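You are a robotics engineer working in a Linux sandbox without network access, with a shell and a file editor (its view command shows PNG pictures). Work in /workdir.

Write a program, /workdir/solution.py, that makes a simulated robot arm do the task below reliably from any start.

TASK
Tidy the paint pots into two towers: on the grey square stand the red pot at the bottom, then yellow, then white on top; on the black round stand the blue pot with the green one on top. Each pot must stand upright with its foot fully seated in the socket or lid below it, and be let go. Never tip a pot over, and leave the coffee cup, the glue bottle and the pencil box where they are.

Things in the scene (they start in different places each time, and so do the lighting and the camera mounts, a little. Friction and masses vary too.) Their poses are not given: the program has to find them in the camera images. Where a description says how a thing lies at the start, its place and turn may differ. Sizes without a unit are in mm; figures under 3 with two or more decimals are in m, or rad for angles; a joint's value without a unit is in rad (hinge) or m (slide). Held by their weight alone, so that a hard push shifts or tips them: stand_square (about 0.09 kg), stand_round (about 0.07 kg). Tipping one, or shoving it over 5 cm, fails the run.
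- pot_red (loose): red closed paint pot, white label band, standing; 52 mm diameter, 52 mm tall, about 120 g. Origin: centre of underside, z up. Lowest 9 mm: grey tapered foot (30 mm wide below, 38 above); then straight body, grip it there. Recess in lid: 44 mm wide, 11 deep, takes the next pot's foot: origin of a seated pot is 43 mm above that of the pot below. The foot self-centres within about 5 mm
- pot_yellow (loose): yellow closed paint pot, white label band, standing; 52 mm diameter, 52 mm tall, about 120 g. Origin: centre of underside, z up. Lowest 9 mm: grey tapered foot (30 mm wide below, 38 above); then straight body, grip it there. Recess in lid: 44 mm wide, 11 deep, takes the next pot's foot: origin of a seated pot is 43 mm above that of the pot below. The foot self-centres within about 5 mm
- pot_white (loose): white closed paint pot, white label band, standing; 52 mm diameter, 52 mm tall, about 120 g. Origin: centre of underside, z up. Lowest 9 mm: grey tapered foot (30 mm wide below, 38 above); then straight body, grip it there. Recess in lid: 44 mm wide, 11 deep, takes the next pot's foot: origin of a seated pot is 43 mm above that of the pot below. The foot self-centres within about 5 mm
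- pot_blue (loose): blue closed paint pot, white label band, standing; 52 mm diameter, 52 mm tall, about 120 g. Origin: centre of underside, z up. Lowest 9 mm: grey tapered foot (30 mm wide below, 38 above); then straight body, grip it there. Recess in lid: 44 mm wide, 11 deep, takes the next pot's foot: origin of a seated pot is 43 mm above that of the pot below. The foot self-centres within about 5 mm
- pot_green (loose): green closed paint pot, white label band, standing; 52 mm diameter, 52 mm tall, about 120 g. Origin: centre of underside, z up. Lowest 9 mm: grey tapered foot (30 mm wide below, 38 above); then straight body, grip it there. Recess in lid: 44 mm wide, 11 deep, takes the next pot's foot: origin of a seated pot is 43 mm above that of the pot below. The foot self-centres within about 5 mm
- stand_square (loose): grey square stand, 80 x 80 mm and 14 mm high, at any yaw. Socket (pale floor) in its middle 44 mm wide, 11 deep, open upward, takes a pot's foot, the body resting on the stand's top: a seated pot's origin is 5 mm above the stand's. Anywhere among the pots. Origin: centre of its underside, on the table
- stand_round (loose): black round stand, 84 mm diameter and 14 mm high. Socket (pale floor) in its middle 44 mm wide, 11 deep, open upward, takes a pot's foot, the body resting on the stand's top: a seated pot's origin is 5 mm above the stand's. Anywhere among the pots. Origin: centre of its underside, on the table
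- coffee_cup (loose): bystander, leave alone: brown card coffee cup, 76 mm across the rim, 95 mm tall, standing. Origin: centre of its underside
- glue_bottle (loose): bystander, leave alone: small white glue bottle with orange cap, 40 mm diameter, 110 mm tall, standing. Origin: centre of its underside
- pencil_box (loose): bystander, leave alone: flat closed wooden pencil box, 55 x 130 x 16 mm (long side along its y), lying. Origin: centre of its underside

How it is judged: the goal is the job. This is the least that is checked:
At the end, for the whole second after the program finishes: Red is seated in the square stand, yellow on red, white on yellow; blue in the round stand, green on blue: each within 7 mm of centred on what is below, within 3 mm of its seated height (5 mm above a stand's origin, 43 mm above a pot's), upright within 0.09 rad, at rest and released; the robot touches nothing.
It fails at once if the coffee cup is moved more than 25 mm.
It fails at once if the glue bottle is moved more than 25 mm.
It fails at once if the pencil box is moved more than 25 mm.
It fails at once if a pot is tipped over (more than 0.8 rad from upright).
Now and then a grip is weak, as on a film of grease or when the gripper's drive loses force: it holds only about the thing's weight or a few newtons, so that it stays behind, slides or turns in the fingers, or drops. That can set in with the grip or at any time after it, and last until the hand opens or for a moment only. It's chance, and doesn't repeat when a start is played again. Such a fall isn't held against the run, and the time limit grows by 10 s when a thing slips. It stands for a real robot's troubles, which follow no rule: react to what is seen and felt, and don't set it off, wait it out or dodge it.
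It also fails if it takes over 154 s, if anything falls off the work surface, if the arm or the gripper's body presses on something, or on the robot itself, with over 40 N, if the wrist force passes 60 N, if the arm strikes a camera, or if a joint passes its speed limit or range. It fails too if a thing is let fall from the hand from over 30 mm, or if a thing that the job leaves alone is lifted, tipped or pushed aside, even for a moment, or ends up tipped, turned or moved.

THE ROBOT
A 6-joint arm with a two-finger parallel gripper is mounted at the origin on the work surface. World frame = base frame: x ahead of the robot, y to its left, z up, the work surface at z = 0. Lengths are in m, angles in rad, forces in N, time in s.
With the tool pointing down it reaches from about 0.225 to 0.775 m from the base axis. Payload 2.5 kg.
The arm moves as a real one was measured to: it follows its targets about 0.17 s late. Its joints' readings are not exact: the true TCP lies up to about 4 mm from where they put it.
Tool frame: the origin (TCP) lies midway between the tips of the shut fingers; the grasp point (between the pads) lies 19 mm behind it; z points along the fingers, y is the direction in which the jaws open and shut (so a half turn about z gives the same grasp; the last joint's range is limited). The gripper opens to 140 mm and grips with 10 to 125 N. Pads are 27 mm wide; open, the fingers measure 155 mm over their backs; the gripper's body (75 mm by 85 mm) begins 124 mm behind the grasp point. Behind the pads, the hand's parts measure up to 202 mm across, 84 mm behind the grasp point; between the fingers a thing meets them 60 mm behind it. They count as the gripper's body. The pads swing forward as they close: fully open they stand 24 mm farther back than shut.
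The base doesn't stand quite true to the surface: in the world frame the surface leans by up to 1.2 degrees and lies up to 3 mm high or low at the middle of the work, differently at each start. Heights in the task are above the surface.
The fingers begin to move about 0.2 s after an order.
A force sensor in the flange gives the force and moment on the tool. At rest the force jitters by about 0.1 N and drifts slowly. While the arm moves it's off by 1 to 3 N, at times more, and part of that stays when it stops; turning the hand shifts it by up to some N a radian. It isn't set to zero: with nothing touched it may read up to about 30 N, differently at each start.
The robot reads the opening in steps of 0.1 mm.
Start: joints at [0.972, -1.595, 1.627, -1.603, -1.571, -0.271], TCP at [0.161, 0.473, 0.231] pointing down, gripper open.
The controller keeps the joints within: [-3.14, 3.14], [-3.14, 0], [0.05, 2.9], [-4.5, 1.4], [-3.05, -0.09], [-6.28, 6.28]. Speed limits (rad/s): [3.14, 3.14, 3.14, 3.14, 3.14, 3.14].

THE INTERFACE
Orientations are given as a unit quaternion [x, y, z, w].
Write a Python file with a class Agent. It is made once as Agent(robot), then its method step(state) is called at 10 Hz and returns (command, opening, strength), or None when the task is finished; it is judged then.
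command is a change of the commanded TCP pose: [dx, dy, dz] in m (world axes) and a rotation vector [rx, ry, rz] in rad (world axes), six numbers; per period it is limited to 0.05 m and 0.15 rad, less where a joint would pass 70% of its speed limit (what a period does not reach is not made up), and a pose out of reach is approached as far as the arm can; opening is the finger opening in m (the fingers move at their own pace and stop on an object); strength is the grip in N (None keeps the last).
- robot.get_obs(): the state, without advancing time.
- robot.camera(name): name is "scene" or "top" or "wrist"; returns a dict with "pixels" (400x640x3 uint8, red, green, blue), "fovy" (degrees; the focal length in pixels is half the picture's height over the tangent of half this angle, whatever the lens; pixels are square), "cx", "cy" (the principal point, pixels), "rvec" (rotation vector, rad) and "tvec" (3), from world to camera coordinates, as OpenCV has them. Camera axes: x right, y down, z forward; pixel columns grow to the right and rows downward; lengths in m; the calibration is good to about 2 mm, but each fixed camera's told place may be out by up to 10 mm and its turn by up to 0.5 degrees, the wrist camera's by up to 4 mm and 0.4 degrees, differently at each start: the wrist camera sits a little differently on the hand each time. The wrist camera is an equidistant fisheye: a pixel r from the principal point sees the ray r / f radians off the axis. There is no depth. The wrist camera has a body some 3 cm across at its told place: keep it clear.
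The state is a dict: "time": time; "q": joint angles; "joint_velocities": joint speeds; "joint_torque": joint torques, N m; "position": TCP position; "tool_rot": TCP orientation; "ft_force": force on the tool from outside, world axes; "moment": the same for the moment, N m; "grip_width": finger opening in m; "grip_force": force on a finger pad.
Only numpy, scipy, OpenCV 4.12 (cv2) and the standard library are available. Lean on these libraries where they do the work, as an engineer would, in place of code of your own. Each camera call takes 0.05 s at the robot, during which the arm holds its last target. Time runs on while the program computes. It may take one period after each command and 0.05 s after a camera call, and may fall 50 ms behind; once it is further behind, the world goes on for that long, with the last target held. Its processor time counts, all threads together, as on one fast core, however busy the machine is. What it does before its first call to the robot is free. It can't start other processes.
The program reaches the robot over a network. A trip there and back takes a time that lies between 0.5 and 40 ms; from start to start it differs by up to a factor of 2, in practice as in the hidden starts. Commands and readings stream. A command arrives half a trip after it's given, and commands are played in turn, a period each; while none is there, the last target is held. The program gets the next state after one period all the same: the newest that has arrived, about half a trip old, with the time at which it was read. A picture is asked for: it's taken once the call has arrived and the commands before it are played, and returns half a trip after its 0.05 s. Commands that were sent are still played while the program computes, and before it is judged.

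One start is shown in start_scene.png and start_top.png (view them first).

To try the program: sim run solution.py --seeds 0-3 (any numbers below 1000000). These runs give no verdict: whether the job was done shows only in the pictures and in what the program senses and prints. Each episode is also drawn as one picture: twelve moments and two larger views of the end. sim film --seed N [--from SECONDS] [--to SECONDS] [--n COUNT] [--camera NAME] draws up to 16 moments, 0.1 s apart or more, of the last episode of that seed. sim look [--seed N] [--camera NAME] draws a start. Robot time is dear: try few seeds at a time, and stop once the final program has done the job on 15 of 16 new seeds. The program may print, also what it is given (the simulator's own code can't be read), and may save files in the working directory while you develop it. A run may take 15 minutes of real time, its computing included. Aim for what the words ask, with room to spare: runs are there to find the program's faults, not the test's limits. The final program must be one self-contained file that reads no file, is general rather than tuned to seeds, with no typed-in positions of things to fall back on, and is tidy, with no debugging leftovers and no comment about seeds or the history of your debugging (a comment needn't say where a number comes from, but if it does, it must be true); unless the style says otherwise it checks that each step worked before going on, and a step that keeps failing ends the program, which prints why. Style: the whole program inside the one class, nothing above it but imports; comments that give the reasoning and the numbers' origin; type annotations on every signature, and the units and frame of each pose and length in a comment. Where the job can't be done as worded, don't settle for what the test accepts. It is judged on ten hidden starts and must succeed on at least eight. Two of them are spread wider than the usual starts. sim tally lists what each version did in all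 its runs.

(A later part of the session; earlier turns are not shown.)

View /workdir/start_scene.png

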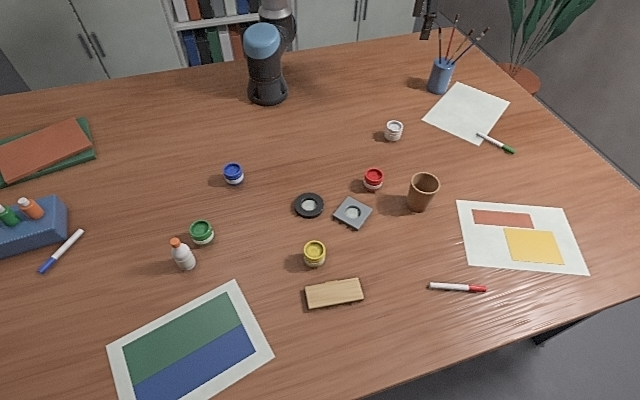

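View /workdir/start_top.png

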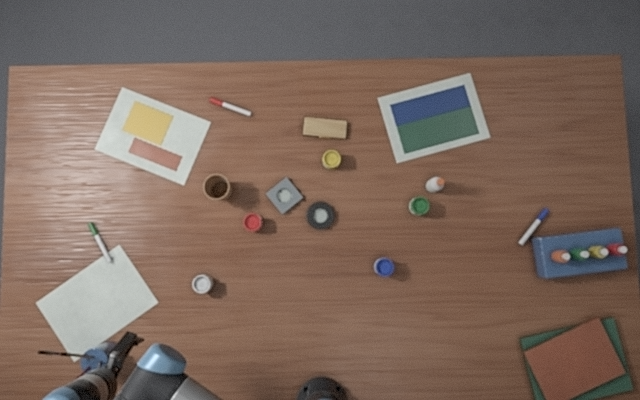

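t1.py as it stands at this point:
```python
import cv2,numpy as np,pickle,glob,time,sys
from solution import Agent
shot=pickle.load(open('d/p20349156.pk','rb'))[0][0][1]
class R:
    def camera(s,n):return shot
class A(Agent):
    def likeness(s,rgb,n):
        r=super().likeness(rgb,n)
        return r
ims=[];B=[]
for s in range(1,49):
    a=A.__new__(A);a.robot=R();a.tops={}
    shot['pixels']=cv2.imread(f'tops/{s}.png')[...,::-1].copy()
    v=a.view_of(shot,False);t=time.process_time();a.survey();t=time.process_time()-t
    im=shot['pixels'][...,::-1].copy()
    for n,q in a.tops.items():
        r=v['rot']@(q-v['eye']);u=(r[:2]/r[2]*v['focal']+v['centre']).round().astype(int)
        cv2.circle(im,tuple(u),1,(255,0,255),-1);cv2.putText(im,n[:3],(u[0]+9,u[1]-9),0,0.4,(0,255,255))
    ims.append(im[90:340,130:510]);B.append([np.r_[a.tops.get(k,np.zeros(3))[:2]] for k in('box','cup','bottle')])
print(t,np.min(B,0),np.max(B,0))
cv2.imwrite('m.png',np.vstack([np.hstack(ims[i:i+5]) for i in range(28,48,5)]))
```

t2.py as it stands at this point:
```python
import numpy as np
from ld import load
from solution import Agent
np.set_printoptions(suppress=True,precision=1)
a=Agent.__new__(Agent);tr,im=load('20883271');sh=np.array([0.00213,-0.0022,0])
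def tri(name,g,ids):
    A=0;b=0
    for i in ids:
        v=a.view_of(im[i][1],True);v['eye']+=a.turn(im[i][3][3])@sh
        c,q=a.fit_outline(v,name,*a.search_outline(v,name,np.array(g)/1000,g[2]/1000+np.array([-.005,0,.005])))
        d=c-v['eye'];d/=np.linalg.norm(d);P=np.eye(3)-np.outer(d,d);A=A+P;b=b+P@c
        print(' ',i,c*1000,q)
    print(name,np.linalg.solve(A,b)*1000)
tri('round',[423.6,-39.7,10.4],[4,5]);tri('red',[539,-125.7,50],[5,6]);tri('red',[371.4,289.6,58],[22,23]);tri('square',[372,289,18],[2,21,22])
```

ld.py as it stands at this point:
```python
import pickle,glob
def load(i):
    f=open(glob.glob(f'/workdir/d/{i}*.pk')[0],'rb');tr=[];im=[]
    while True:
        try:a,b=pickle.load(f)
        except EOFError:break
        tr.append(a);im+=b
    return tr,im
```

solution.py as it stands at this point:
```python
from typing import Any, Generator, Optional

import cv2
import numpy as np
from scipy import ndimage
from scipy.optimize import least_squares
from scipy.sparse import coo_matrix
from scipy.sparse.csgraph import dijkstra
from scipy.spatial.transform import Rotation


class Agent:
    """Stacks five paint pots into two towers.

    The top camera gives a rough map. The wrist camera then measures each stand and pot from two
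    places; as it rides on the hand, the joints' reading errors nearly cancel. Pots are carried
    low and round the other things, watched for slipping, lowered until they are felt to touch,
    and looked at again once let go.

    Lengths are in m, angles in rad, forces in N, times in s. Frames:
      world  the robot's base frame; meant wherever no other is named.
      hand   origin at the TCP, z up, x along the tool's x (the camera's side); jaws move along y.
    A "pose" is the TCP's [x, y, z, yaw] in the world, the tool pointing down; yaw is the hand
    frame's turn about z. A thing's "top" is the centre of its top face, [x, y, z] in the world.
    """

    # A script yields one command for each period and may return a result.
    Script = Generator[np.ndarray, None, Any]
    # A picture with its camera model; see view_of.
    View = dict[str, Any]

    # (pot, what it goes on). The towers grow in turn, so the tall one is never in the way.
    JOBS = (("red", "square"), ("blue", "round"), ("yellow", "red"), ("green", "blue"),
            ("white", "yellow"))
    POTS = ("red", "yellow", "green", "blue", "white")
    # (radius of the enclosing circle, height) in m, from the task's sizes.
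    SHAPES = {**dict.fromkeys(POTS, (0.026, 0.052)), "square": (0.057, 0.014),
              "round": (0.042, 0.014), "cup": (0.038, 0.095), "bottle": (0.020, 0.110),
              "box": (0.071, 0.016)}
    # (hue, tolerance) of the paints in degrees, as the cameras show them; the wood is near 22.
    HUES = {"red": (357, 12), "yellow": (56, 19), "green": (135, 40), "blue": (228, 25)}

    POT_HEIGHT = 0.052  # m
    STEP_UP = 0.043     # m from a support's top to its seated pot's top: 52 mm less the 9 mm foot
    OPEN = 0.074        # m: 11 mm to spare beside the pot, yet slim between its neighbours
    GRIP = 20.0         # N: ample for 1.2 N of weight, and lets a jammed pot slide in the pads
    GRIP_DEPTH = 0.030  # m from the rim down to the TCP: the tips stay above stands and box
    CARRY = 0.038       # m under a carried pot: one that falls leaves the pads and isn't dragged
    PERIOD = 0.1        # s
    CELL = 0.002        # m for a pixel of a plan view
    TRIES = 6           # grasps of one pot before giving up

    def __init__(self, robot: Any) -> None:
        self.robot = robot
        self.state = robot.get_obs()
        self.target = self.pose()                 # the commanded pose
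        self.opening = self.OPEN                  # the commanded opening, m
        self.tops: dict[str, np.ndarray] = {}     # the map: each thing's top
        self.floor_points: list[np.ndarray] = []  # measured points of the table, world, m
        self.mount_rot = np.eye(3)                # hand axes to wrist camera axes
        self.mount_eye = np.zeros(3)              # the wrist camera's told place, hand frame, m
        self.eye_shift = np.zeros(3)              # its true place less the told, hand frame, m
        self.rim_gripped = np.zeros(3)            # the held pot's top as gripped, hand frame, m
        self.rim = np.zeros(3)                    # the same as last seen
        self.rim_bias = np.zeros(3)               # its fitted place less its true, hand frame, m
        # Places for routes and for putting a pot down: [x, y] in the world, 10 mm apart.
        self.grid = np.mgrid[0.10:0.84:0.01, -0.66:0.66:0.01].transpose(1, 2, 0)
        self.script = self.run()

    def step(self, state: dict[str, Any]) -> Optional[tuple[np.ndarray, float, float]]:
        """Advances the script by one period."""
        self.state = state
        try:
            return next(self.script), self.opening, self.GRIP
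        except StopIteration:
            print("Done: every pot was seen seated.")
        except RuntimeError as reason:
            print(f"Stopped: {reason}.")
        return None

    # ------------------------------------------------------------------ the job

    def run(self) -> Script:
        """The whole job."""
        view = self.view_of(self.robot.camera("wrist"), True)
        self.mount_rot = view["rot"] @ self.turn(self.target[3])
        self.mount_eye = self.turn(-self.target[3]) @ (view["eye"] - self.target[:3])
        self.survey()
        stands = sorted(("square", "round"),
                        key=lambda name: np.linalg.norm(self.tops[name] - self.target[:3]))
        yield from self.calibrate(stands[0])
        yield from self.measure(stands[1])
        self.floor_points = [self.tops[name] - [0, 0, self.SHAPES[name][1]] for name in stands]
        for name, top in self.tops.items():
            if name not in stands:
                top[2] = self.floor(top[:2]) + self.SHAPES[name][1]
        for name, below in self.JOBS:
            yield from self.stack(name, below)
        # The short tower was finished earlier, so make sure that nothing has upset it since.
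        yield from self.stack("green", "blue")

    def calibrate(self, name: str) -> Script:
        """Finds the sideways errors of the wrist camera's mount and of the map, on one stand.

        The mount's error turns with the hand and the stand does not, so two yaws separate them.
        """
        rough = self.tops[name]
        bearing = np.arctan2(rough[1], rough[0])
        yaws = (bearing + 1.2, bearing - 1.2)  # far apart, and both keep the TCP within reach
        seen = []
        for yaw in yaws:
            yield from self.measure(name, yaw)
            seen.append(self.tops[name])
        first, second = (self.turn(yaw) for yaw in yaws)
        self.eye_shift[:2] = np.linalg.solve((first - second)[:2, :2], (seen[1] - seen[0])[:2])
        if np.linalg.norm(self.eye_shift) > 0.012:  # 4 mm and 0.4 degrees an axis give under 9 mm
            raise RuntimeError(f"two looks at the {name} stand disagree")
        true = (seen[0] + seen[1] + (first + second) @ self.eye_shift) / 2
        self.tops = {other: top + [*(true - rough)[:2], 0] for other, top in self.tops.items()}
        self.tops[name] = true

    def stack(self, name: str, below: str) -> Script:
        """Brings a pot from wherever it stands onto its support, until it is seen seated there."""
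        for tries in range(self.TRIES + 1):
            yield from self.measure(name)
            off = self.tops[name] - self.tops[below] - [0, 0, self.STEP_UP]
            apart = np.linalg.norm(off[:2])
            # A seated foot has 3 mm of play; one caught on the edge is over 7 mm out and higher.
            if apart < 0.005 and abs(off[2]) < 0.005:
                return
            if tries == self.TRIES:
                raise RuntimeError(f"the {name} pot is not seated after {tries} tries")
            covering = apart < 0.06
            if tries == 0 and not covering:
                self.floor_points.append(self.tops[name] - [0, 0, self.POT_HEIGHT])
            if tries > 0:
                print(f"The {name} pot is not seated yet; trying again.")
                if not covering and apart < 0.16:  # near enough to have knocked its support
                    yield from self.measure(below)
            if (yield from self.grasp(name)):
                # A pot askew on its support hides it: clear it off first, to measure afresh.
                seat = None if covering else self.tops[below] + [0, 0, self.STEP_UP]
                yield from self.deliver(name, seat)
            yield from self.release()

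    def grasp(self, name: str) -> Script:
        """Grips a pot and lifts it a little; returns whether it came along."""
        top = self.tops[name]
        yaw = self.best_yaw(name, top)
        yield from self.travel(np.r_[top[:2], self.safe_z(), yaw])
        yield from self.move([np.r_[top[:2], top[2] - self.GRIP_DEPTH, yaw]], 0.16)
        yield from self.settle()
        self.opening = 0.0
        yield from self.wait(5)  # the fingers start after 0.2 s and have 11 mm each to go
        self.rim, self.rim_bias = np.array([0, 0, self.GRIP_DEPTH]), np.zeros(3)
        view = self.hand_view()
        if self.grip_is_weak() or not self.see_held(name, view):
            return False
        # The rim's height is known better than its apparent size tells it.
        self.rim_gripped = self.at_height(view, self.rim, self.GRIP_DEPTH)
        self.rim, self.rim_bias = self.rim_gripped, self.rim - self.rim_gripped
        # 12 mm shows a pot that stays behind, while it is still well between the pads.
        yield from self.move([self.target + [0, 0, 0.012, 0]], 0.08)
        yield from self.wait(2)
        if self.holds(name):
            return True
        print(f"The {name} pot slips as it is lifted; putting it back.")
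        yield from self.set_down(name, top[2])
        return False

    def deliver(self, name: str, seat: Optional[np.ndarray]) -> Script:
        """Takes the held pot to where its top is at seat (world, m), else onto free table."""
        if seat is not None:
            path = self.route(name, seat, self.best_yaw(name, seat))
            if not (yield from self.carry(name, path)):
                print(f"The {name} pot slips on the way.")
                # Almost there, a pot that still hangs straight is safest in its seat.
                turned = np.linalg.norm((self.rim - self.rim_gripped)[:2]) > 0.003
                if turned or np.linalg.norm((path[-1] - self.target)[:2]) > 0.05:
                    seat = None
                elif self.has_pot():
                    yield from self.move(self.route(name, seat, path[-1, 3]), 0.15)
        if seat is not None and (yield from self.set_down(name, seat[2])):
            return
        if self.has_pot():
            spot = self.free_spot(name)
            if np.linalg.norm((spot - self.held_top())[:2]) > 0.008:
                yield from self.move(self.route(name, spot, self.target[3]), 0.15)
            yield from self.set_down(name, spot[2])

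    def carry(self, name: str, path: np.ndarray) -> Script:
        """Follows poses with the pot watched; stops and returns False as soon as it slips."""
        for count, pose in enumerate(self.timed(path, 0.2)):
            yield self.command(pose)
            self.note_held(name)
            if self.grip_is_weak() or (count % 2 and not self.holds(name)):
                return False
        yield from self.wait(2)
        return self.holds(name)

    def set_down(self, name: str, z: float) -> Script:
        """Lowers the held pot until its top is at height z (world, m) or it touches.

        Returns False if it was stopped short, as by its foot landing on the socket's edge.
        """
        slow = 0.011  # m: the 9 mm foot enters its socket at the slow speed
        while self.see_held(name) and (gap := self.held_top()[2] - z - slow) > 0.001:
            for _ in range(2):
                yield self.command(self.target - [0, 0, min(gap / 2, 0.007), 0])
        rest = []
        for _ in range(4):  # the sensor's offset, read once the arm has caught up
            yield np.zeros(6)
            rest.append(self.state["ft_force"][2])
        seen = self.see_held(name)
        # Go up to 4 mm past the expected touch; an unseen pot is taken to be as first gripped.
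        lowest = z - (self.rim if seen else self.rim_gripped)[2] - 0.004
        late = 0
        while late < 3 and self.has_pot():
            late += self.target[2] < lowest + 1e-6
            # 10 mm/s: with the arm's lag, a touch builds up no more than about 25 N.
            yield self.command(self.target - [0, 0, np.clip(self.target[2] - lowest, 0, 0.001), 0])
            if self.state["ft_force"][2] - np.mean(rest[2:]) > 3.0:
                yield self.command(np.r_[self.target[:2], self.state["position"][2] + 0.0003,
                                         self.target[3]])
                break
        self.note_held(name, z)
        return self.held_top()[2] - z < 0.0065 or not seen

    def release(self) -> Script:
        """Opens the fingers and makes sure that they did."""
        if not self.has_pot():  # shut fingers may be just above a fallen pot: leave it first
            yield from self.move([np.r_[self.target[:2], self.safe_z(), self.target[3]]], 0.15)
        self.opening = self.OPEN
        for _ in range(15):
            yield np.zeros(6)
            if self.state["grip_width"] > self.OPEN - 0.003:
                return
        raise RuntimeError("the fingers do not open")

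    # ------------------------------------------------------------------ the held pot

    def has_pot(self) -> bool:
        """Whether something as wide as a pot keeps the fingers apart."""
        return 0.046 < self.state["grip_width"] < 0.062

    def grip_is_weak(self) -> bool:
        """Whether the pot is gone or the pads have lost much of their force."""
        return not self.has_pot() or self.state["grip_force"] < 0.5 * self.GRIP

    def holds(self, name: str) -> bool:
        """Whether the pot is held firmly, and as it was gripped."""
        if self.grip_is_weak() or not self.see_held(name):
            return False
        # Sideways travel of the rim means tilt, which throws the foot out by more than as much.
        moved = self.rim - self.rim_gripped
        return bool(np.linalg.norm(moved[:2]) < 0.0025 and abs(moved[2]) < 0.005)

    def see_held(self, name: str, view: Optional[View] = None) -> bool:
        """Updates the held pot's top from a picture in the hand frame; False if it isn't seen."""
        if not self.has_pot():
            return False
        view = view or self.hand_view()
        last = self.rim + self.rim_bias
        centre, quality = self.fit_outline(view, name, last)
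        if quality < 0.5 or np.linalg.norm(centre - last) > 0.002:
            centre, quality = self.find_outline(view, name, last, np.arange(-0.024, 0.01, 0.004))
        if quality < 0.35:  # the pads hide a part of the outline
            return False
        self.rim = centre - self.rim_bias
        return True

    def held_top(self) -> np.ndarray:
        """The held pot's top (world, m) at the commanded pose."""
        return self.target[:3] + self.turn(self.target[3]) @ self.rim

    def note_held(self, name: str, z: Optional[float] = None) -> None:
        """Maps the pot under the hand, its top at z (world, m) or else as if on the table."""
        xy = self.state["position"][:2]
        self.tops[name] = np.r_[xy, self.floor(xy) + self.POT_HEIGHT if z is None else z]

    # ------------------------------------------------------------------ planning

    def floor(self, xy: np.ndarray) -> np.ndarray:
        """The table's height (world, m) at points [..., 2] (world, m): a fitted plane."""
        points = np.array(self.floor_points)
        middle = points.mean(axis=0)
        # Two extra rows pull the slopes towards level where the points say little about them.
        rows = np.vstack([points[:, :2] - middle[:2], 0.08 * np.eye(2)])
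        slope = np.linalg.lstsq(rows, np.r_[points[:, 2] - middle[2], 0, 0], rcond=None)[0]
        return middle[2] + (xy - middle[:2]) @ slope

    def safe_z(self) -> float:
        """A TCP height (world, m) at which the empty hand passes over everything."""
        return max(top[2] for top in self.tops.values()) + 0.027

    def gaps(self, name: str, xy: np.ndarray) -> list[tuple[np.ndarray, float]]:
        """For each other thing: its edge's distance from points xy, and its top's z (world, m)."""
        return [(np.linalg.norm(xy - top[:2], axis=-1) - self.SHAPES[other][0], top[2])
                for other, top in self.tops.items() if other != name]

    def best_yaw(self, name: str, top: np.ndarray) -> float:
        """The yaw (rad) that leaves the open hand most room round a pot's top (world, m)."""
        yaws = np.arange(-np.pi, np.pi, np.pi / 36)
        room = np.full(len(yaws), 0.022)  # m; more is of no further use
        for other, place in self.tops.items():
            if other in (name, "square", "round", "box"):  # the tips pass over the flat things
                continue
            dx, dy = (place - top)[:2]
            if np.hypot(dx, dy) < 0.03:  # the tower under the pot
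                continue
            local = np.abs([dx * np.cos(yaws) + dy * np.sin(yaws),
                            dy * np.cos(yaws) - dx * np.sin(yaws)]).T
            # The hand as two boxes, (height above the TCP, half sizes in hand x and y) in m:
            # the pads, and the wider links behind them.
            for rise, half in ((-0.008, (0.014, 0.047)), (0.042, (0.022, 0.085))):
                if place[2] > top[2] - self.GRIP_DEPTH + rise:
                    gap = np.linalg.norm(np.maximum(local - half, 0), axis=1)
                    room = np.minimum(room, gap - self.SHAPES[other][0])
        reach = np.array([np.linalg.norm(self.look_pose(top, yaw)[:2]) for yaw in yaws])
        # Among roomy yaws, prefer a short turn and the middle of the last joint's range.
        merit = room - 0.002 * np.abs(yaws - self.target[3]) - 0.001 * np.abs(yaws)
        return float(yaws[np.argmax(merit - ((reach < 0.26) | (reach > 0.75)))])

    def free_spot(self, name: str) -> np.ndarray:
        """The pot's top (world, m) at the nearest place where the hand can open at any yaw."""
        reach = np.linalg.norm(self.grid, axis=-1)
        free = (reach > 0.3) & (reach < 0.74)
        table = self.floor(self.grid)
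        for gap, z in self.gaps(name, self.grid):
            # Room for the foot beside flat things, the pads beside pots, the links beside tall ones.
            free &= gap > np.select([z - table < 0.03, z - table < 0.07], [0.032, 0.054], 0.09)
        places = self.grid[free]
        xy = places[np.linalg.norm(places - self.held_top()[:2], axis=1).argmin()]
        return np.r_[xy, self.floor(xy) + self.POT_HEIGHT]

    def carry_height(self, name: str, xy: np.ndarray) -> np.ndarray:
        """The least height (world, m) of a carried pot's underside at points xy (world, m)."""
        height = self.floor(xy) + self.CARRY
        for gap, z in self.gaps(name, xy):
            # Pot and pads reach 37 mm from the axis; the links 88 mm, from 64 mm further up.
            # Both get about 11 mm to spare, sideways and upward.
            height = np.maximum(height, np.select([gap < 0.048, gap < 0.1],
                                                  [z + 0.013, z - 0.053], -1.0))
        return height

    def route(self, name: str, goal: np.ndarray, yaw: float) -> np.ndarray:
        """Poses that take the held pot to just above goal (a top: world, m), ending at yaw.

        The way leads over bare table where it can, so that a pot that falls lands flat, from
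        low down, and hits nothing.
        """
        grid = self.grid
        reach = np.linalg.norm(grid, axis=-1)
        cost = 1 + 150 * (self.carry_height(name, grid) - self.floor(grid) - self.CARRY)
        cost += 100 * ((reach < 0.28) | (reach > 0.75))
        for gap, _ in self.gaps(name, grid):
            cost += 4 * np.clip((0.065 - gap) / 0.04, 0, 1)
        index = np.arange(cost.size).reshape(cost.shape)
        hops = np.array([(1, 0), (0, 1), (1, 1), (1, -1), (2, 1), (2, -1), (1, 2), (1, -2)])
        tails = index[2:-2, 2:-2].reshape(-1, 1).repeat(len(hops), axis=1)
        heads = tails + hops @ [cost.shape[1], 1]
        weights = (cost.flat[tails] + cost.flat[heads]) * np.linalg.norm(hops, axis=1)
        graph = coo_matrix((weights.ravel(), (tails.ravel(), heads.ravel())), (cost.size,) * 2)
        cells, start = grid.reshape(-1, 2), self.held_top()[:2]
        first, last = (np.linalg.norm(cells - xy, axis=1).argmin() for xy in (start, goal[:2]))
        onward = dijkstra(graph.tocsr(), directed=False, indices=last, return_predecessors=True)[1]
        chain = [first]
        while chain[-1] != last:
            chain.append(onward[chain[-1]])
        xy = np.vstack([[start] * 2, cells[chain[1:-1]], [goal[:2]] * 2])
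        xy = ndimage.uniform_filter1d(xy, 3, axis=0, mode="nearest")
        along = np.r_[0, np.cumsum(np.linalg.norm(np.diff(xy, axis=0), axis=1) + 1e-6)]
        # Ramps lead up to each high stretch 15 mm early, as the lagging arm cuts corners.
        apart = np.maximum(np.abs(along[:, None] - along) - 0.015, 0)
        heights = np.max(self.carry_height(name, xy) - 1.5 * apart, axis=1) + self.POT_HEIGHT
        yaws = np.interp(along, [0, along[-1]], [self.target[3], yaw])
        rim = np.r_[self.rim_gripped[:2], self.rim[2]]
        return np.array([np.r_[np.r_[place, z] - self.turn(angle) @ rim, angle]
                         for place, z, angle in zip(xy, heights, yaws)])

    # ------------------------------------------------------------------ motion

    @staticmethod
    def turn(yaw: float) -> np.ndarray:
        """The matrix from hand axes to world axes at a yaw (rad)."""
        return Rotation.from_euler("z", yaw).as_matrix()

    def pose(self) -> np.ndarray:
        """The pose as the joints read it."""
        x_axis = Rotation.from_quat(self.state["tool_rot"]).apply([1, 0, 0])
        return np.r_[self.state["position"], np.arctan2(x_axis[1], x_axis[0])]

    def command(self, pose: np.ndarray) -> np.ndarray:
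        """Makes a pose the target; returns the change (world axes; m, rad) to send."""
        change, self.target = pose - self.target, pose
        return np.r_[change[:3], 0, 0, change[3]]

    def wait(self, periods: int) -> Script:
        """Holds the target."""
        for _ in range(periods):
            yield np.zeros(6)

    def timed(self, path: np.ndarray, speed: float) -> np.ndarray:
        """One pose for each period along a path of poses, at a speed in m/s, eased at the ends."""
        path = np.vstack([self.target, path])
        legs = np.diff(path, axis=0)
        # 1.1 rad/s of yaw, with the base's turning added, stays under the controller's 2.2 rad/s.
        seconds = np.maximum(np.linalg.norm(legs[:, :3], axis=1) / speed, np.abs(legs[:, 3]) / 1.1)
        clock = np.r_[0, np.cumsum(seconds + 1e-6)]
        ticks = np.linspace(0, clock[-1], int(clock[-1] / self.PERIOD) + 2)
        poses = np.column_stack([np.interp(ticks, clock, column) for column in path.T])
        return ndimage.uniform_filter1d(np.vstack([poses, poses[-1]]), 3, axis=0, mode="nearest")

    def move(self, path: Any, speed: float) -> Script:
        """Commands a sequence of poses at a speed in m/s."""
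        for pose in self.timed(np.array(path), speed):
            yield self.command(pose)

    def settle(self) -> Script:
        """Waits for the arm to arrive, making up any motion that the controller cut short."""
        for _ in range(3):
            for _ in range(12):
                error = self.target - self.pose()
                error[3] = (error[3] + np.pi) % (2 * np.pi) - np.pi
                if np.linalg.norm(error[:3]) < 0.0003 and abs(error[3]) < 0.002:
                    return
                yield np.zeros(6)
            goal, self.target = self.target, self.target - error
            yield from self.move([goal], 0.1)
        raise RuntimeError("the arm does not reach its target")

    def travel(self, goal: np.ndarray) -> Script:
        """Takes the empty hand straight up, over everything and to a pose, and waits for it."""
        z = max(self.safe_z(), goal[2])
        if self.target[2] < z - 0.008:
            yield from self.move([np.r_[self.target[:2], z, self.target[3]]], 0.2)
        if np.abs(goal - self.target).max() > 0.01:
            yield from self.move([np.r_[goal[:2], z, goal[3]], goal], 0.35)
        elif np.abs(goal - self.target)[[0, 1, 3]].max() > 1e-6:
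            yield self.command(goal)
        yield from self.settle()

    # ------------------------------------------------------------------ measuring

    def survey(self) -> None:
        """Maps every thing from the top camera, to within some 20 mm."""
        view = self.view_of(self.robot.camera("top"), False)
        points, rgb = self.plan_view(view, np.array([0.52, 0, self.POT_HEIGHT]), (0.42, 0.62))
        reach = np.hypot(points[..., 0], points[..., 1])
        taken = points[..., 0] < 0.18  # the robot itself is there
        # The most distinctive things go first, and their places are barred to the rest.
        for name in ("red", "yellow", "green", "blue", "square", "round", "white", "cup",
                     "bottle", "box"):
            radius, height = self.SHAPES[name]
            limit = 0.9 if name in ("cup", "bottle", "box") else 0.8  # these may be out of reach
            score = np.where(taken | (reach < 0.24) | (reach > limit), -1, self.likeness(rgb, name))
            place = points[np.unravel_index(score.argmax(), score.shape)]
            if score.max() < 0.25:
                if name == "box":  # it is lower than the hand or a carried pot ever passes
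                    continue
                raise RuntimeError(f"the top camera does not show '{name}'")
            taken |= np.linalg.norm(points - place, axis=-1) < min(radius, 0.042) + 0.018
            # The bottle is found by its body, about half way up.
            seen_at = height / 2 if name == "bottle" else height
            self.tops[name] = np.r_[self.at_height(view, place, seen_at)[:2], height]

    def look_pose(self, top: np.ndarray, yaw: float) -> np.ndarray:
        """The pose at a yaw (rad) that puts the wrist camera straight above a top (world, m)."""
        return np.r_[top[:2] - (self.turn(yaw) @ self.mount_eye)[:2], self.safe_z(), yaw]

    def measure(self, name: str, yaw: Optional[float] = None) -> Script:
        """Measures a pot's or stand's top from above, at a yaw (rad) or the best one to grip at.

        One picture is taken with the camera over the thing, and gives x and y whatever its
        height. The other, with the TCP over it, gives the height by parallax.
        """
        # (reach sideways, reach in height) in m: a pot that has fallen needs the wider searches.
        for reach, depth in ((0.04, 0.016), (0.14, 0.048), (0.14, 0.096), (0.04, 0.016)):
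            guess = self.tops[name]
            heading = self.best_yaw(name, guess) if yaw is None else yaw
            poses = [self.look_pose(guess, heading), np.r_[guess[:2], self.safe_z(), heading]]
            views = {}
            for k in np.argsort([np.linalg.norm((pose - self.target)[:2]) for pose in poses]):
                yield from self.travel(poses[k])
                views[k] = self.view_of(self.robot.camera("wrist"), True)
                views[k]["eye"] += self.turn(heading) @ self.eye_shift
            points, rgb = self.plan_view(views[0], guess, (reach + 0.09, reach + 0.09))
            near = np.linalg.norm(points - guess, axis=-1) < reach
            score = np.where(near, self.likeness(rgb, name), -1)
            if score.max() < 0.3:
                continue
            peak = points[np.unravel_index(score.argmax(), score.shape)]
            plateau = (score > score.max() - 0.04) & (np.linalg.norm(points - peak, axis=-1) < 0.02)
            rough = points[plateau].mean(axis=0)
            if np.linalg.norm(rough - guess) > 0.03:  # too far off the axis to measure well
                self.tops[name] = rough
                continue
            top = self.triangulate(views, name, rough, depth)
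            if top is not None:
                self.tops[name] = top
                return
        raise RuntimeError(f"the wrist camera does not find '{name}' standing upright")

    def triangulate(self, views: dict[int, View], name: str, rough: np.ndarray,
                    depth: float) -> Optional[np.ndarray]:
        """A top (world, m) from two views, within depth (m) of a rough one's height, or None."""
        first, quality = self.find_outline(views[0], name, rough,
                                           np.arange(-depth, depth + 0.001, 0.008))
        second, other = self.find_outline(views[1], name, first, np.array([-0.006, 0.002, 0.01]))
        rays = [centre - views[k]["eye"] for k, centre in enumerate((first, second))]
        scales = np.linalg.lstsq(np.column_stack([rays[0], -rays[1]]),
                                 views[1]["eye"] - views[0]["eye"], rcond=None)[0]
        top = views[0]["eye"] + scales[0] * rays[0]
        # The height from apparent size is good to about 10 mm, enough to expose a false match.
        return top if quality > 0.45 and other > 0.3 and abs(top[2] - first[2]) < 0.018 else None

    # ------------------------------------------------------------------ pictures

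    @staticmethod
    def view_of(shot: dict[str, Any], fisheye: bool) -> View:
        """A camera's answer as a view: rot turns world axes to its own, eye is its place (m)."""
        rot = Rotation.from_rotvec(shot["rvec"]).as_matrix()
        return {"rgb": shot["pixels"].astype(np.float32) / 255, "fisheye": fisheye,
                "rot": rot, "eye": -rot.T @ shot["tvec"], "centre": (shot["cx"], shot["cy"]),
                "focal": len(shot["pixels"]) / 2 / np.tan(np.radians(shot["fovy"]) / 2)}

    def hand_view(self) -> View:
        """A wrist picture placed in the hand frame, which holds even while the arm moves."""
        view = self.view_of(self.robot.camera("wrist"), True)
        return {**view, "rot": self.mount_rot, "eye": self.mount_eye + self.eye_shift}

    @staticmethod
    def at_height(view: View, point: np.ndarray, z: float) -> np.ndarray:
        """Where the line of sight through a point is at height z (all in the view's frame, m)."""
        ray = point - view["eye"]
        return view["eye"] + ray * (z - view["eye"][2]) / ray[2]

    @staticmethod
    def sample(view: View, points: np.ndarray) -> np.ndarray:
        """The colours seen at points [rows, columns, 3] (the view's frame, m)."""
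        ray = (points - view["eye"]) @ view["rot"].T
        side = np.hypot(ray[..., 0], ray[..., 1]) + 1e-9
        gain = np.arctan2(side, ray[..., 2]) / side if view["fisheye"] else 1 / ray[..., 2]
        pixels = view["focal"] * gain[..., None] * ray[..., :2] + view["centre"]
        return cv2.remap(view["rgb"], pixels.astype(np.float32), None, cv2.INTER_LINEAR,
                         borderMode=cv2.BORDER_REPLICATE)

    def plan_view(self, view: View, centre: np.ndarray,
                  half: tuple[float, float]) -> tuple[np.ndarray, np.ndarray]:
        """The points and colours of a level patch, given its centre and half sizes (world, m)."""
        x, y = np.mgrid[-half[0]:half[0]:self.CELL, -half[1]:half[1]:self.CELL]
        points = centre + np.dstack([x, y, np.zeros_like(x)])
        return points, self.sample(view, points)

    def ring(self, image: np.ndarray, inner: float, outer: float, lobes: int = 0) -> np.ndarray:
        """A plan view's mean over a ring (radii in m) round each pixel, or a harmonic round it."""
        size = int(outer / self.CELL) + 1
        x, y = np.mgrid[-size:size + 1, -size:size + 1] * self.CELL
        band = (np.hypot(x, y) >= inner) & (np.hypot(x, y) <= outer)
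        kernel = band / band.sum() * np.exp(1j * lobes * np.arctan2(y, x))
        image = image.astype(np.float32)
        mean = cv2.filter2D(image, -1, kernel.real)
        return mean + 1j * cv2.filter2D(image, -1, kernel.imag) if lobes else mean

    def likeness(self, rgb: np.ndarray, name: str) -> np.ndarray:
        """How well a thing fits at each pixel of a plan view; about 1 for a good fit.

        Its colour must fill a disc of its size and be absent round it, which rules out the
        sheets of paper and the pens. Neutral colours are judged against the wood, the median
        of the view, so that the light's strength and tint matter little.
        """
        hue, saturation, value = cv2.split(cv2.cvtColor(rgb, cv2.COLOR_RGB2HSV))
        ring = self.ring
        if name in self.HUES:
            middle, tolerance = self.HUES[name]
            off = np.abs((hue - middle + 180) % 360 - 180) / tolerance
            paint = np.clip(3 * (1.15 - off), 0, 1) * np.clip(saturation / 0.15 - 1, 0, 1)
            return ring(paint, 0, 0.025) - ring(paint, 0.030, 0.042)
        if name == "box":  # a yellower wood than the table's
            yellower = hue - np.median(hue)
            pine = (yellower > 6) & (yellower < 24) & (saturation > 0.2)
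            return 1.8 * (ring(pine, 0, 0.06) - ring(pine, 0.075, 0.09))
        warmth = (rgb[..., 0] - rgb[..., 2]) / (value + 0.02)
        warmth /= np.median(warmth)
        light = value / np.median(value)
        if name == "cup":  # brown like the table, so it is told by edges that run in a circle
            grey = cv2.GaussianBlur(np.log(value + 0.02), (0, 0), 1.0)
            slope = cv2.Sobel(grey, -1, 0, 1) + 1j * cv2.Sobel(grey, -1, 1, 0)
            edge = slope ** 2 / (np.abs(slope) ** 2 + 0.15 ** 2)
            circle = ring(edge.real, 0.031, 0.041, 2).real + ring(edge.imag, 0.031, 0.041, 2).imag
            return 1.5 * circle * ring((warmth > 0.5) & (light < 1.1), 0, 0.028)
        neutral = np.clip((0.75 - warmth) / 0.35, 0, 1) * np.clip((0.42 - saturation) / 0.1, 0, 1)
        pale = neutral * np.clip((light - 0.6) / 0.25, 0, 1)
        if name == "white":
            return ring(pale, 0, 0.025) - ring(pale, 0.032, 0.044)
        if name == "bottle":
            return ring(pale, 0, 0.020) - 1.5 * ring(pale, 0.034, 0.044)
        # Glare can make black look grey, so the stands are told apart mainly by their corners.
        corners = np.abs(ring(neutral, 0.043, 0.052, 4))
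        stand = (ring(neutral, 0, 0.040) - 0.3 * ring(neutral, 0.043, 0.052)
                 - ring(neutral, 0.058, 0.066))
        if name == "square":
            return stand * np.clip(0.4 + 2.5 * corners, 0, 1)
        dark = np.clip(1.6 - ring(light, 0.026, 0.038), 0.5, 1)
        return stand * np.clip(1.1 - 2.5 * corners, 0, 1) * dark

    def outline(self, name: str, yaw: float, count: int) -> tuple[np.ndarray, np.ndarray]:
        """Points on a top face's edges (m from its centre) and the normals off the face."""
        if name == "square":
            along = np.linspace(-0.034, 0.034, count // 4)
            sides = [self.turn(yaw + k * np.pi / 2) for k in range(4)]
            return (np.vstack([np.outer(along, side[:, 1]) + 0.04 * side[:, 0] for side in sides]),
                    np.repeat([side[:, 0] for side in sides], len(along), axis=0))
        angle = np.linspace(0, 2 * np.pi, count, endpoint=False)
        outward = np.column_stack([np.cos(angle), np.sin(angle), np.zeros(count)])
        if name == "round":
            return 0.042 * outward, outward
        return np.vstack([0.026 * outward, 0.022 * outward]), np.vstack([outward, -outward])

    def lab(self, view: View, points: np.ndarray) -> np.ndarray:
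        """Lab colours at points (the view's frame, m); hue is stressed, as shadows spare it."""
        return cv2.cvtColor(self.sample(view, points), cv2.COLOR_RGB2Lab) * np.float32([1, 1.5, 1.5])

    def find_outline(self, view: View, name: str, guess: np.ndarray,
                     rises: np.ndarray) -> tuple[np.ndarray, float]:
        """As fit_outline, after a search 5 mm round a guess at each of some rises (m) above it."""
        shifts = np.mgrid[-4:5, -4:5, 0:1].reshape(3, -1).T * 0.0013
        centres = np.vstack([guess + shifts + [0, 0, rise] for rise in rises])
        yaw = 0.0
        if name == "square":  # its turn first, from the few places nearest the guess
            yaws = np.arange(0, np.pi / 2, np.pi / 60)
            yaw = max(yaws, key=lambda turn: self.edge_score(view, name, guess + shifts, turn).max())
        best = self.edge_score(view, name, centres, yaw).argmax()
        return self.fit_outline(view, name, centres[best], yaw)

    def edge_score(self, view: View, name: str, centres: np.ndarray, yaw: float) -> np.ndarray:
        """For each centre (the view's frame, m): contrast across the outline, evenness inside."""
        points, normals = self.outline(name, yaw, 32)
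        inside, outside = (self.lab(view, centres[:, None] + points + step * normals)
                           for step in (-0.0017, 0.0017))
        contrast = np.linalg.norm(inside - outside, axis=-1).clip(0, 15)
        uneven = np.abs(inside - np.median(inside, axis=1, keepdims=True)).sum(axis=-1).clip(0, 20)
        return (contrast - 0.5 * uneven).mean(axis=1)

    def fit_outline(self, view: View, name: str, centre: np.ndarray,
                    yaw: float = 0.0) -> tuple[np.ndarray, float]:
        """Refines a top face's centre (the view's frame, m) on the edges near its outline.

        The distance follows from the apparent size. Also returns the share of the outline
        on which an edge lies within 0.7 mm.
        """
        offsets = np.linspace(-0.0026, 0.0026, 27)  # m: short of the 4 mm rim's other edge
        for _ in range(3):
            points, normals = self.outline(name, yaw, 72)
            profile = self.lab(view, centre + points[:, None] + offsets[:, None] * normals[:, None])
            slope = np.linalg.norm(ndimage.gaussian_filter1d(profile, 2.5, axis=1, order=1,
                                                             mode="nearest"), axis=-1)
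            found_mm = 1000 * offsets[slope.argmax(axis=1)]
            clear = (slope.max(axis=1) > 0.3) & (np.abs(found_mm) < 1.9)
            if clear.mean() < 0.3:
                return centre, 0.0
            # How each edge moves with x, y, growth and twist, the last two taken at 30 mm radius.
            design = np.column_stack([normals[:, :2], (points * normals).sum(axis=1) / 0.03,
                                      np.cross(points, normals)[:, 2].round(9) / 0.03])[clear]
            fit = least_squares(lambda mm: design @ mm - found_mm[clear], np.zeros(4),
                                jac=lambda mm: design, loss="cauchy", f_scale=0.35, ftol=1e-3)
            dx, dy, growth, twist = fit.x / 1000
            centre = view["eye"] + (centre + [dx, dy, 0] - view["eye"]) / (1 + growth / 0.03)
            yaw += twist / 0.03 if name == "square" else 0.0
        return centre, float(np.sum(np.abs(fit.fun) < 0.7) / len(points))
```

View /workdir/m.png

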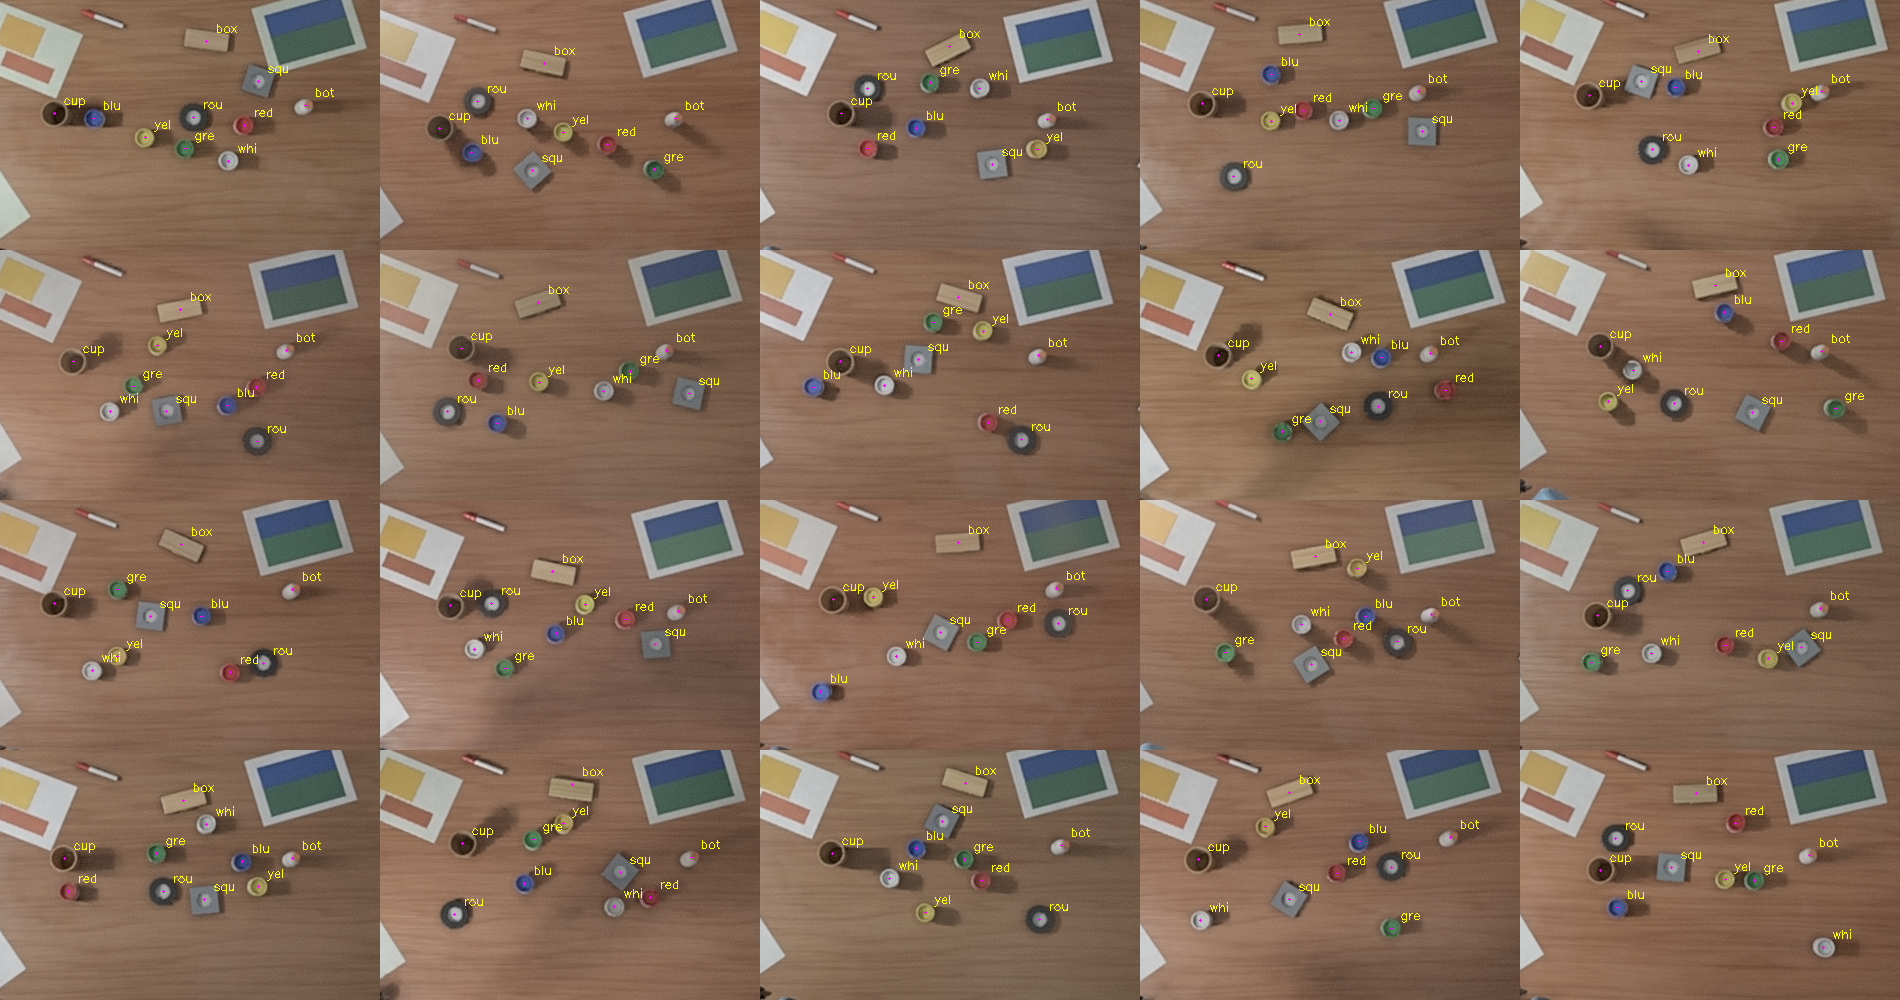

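```bash
cd /workdir; cat > t3.py <<'E'
import cv2,numpy as np,pickle
from solution import Agent
from ld import load
shot=pickle.load(open('d/p20349156.pk','rb'))[0][0][1]
a=Agent.__new__(Agent)
out=[]
for s in range(1,49):
    shot['pixels']=cv2.imread(f'tops/{s}.png')[...,::-1].copy()
    v=a.view_of(shot,False);p,rgb=a.plan_view(v,np.array([.52,0,.052]),(.42,.62))
    sc=a.likeness(rgb,'box');r=np.hypot(p[...,0],p[...,1]);ok=(r<.9)&(p[...,0]>.18)
    reg=(p[...,0]>.72)&(abs(p[...,1])<.13)
    b=np.unravel_index(np.where(ok&~reg,sc,-1).argmax(),sc.shape)
    print(s,sc[reg].max().round(2),sc[b].round(2),p[b][:2].round(2),end=' | ')
import glob
def load2(i):
    f=open(glob.glob(f'/workdir/d/{i}*.pk')[0],'rb');im=[]
    try:
        while len(im)<10: im+=pickle.load(f)[1]
    except Exception: pass
    return im
for i,k in(('21271714',(6,7)),('21271820',(2,3))):
    im=load2(i)
    for j in k: out.append(cv2.resize(im[j][1]['pixels'][70:240,235:405,::-1],None,fx=3,fy=3,interpolation=cv2.INTER_CUBIC))
cv2.imwrite('m.png',np.hstack(out))
E
python3 t3.py
```

View /workdir/m.png

```text
1 1.08 0.27 [0.72 0.08] | 2 0.75 0.5 [ 0.45 -0.05] | 3 0.98 0.51 [0.53 0.34] | 4 0.91 0.51 [0.67 0.03] | 5 1.02 0.93 [0.72 0.04] | 6 0.25 0.51 [ 0.35 -0.24] | 7 0.95 0.36 [0.6  0.31] | 8 0.86 0.4 [0.78 0.13] | 9 0.01 0.5 [ 0.36 -0.3 ] | 10 0.95 0.33 [ 0.77 -0.13] | 11 0.0 0.44 [0.78 0.45] | 12 0.95 0.28 [0.37 0.22] | 13 1.03 0.41 [ 0.4 -0.1] | 14 1.02 0.81 [ 0.72 -0.07] | 15 0.97 0.28 [0.63 0.12] | 16 1.03 0.61 [0.77 0.46] | 17 0.99 0.54 [0.49 0.18] | 18 1.04 0.58 [ 0.76 -0.13] | 19 0.13 0.45 [0.4  0.17] | 20 1.05 0.36 [0.56 0.33] | 21 0.74 0.59 [0.72 0.08] | 22 1.09 0.92 [0.72 0.05] | 23 1.08 0.52 [0.53 0.05] | 24 0.98 0.54 [ 0.38 -0.26] | 25 0.04 0.48 [0.37 0.34] | 26 0.91 0.91 [ 0.72 -0.05] | 27 1.02 0.41 [ 0.77 -0.13] | 28 1.0 0.56 [0.72 0.04] | 29 0.41 0.36 [0.78 0.45] | 30 1.03 1.01 [0.72 0.07] | 31 1.07 0.54 [ 0.44 -0.26] | 32 1.03 0.47 [0.82 0.13] | 33 0.79 0.31 [ 0.58 -0.25] |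 34 0.94 0.81 [0.72 0.02] | 35 0.97 0.51 [0.76 0.13] | 36 0.9 0.3 [ 0.65 -0.11] | 37 0.89 0.88 [ 0.72 -0.  ] | 38 1.02 0.3 [0.45 0.29] | 39 0.95 0.49 [0.43 0.21] | 40 0.99 1.06 [0.7  0.05] | 41 1.01 0.34 [0.63 0.25] | 42 1.02 0.82 [0.72 0.04] | 43 1.0 0.33 [ 0.42 -0.17] | 44 0.8 0.39 [ 0.48 -0.2 ] | 45 1.07 0.55 [0.68 0.04] | 46 1.01 0.39 [0.41 0.07] | 47 1.03 0.89 [0.8  0.13] | 48 1.03 0.33 [ 0.55 -0.06] |
```

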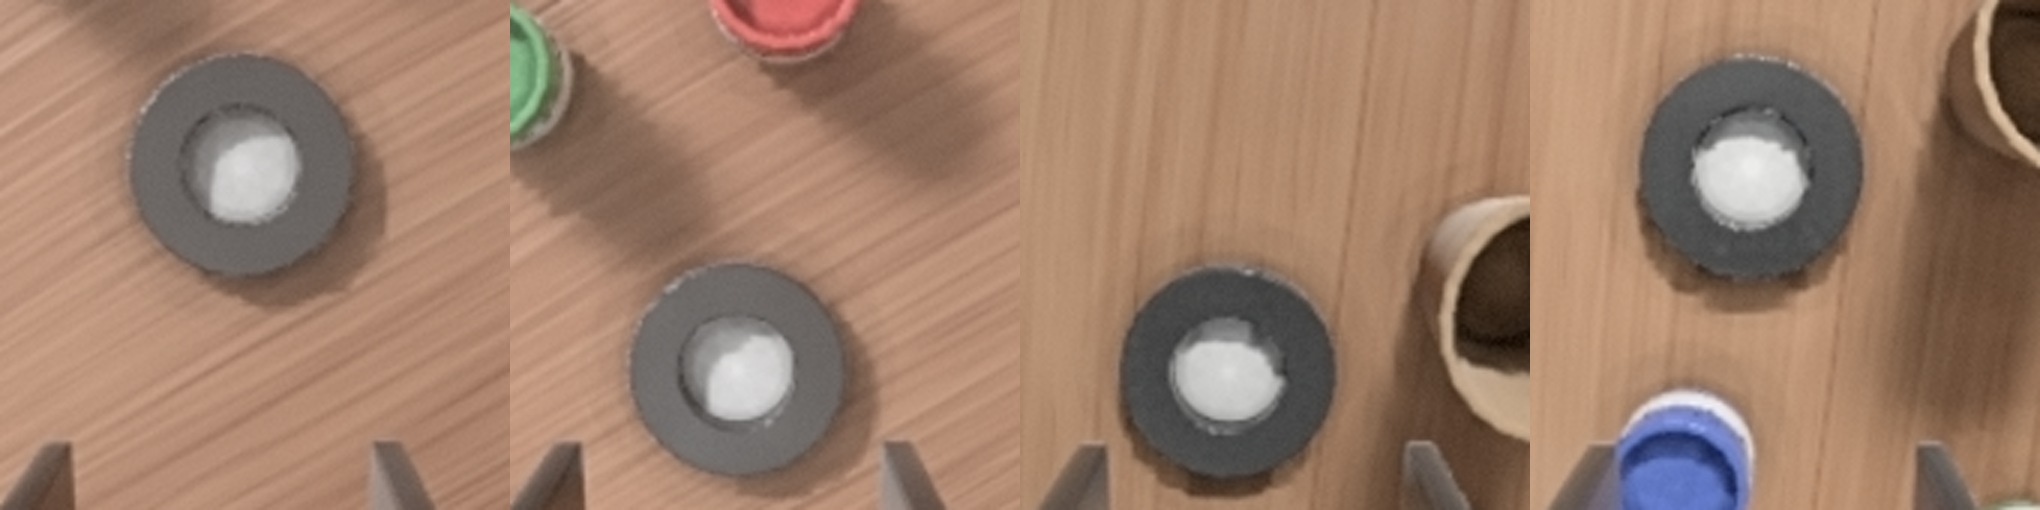

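```bash
cd /workdir; python3 - <<'E'
s=open('solution.py').read()
old=s[s.index('        if name == "box":  # a yellower'):s.index('        warmth = (rgb')]
s=s.replace(old,'')
s=s.replace('''        if name == "cup":  # brown''','''        if name == "box":  # a yellower and mostly paler wood than the table's
            pine = ((hue - np.median(hue)) / 8 + (light - 1) / 0.4 > 1) & (hue < 46) & (warmth > 0.6)
            return 1.8 * (ring(pine, 0, 0.06) - ring(pine, 0.075, 0.09))
        if name == "cup":  # brown''')
old=s[s.index('    def lab('):s.index('    def find_outline')]
s=s.replace(old,'''    def lab(self, view: View, name: str, points: np.ndarray) -> np.ndarray:
        """Lab colours at points (the view's frame, m), weighted to bring out a thing's outline."""
        # A pot's rim is lighter than its recess; a stand differs from the wood in tint, and
        # its lightness is confused by shadows and glints.
        weights = (1, 1.5, 1.5) if name in self.POTS else (0.4, 2.5, 2.5)
        return cv2.cvtColor(self.sample(view, points), cv2.COLOR_RGB2Lab) * np.float32(weights)

''')
s=s.replace("self.lab(view, centres","self.lab(view, name, centres").replace("""            profile = self.lab(view, centre + points[:, None] + offsets[:, None] * normals[:, None])
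""","""            across = centre + points[:, None] + offsets[:, None] * normals[:, None]
            profile = self.lab(view, name, across)
""")
open('solution.py','w').write(s)
s=open('wrap.txt').read()
s=s.replace("s.a._im.append((n, c,","s.a._im.append((n, {**c, 'pixels': cv2.imencode('.jpg', c['pixels'], [1, 97, cv2.IMWRITE_JPEG_SAMPLING_FACTOR, cv2.IMWRITE_JPEG_SAMPLING_FACTOR_444])[1]},")
open('wrap.txt','w').write(s)
s=open('ld.py').read().replace("    return tr,im","    import cv2\n    for i in im:\n        if i[1]['pixels'].ndim<3:i[1]['pixels']=cv2.imdecode(i[1]['pixels'],1)\n    return tr,im").replace("EOFError","Exception")
open('ld.py','w').write(s)
E
python3 t3.py; python3 t1.py; cat > t2.py <<'E'
import numpy as np
from ld import load
from solution import Agent
np.set_printoptions(suppress=True,precision=1)
a=Agent.__new__(Agent)
for id,n,g,ids in (('21271714','square',[370,286,17],[2,3]),('21271714','square',[371,292,17],[4,5]),('21271714','round',[421,-38,14],[6,7]),('21271820','round',[507,265,14],[2,3]),('21271820','round',[501,268,14],[4,5]),('21271820','square',[533,-172,11],[6,7])):
    tr,im=load(id);g=np.array(g)/1000
    vs=sorted([a.view_of(im[i][1],True) for i in ids],key=lambda v:np.linalg.norm((v['eye']-g)[:2]))
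    print(n,a.triangulate(vs,n,g,.016)*1000,[(c*1000,q) for c,q in [a.find_outline(v,n,g,np.array([0.])) for v in vs]])
E
python3 t2.py
```

```text
1 1.03 0.24 [0.77 0.13] | 2 0.94 0.26 [ 0.45 -0.05] | 3 1.01 0.47 [0.53 0.34] | 4 0.94 0.33 [0.79 0.44] | 5 1.0 0.88 [0.72 0.04] | 6 0.96 0.25 [ 0.72 -0.05] | 7 0.98 0.25 [0.39 0.35] | 8 0.98 0.49 [0.78 0.13] | 9 0.93 0.43 [ 0.36 -0.3 ] | 10 0.94 0.32 [ 0.77 -0.13] | 11 0.93 0.41 [0.78 0.45] | 12 0.92 0.19 [0.72 0.01] | 13 0.98 0.24 [0.78 0.45] | 14 1.0 0.77 [ 0.72 -0.07] | 15 0.96 0.23 [0.78 0.13] | 16 0.97 0.59 [0.77 0.46] | 17 1.01 0.27 [0.49 0.18] | 18 0.97 0.53 [ 0.72 -0.09] | 19 0.51 0.41 [0.4  0.16] | 20 0.98 0.22 [ 0.59 -0.13] | 21 0.9 0.66 [0.72 0.08] | 22 1.01 0.88 [0.72 0.05] | 23 1.0 0.2 [0.51 0.07] | 24 0.97 0.21 [ 0.38 -0.26] | 25 0.98 0.42 [0.37 0.34] | 26 0.95 0.95 [ 0.72 -0.05] | 27 0.97 0.37 [ 0.77 -0.13] | 28 0.97 0.56 [0.72 0.05] | 29 0.86 0.36 [0.78 0.45] | 30 0.99 0.96 [0.72 0.08] | 31 0.99 0.46 [ 0.44 -0.26] | 32 0.98 0.46 [0.82 0.13] | 33 0.79 0.3 [0.72 0.04] | 34 0.95 0.84 [0.72 0.02] | 35 0.94 0.5 [0.77 0.13] | 36 0.95 0.22 [ 0.72 -0.08] | 37 0.96 0.95 [ 0.72 -0.  ] | 38 0.99 0.2 [0.45 0.29] | 39 0.93 0.42 [0.43 0.21] | 40 0.94 1.01 [0.7  0.05] | 41 0.98 0.24 [0.62 0.25] | 42 1.01 0.77 [0.72 0.04] | 43 0.99 0.17 [ 0.42 -0.17] | 44 0.94 0.31 [0.77 0.46] | 45 0.98 0.45 [ 0.68 -0.01] | 46 0.99 0.17 [0.41 0.07] | 47 1.0 0.9 [0.8  0.13] | 48 0.96 0.21 [ 0.52 -0.01] | 0.6798559869999963 [[ 0.71034238 -0.09461475]
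 [ 0.54101403  0.20640284]
 [ 0.53780368 -0.35126177]] [[ 0.82912819  0.1183805 ]
 [ 0.71973594  0.40260841]
 [ 0.64159555 -0.22950592]]
square [370.3 286.1  18.7] [(array([370.3, 286.3,  21.5]), 1.0), (array([369.6, 286.9,  21.8]), 0.9861111111111112)]
square [371.  292.   15.5] [(array([371. , 291.9,  20.7]), 1.0), (array([373. , 291. ,  24.6]), 0.8055555555555556)]
round [422.5 -37.   13.2] [(array([422.5, -36.9,  12.9]), 0.6527777777777778), (array([422.8, -37.2,  14.8]), 0.6805555555555556)]
round [507.4 265.7  15.3] [(array([507.4, 265.7,  12. ]), 0.8611111111111112), (array([506.5, 265.3,  13.1]), 0.7222222222222222)]
round [501.  268.6  14.2] [(array([501. , 268.7,  12.7]), 0.8194444444444444), (array([501.1, 269.8,  11.9]), 0.8333333333333334)]
square [ 530.5 -169.7    9.9] [(array([ 530.6, -169.7,   15.6]), 1.0), (array([ 532. , -170.4,   16.5]), 1.0)]
```

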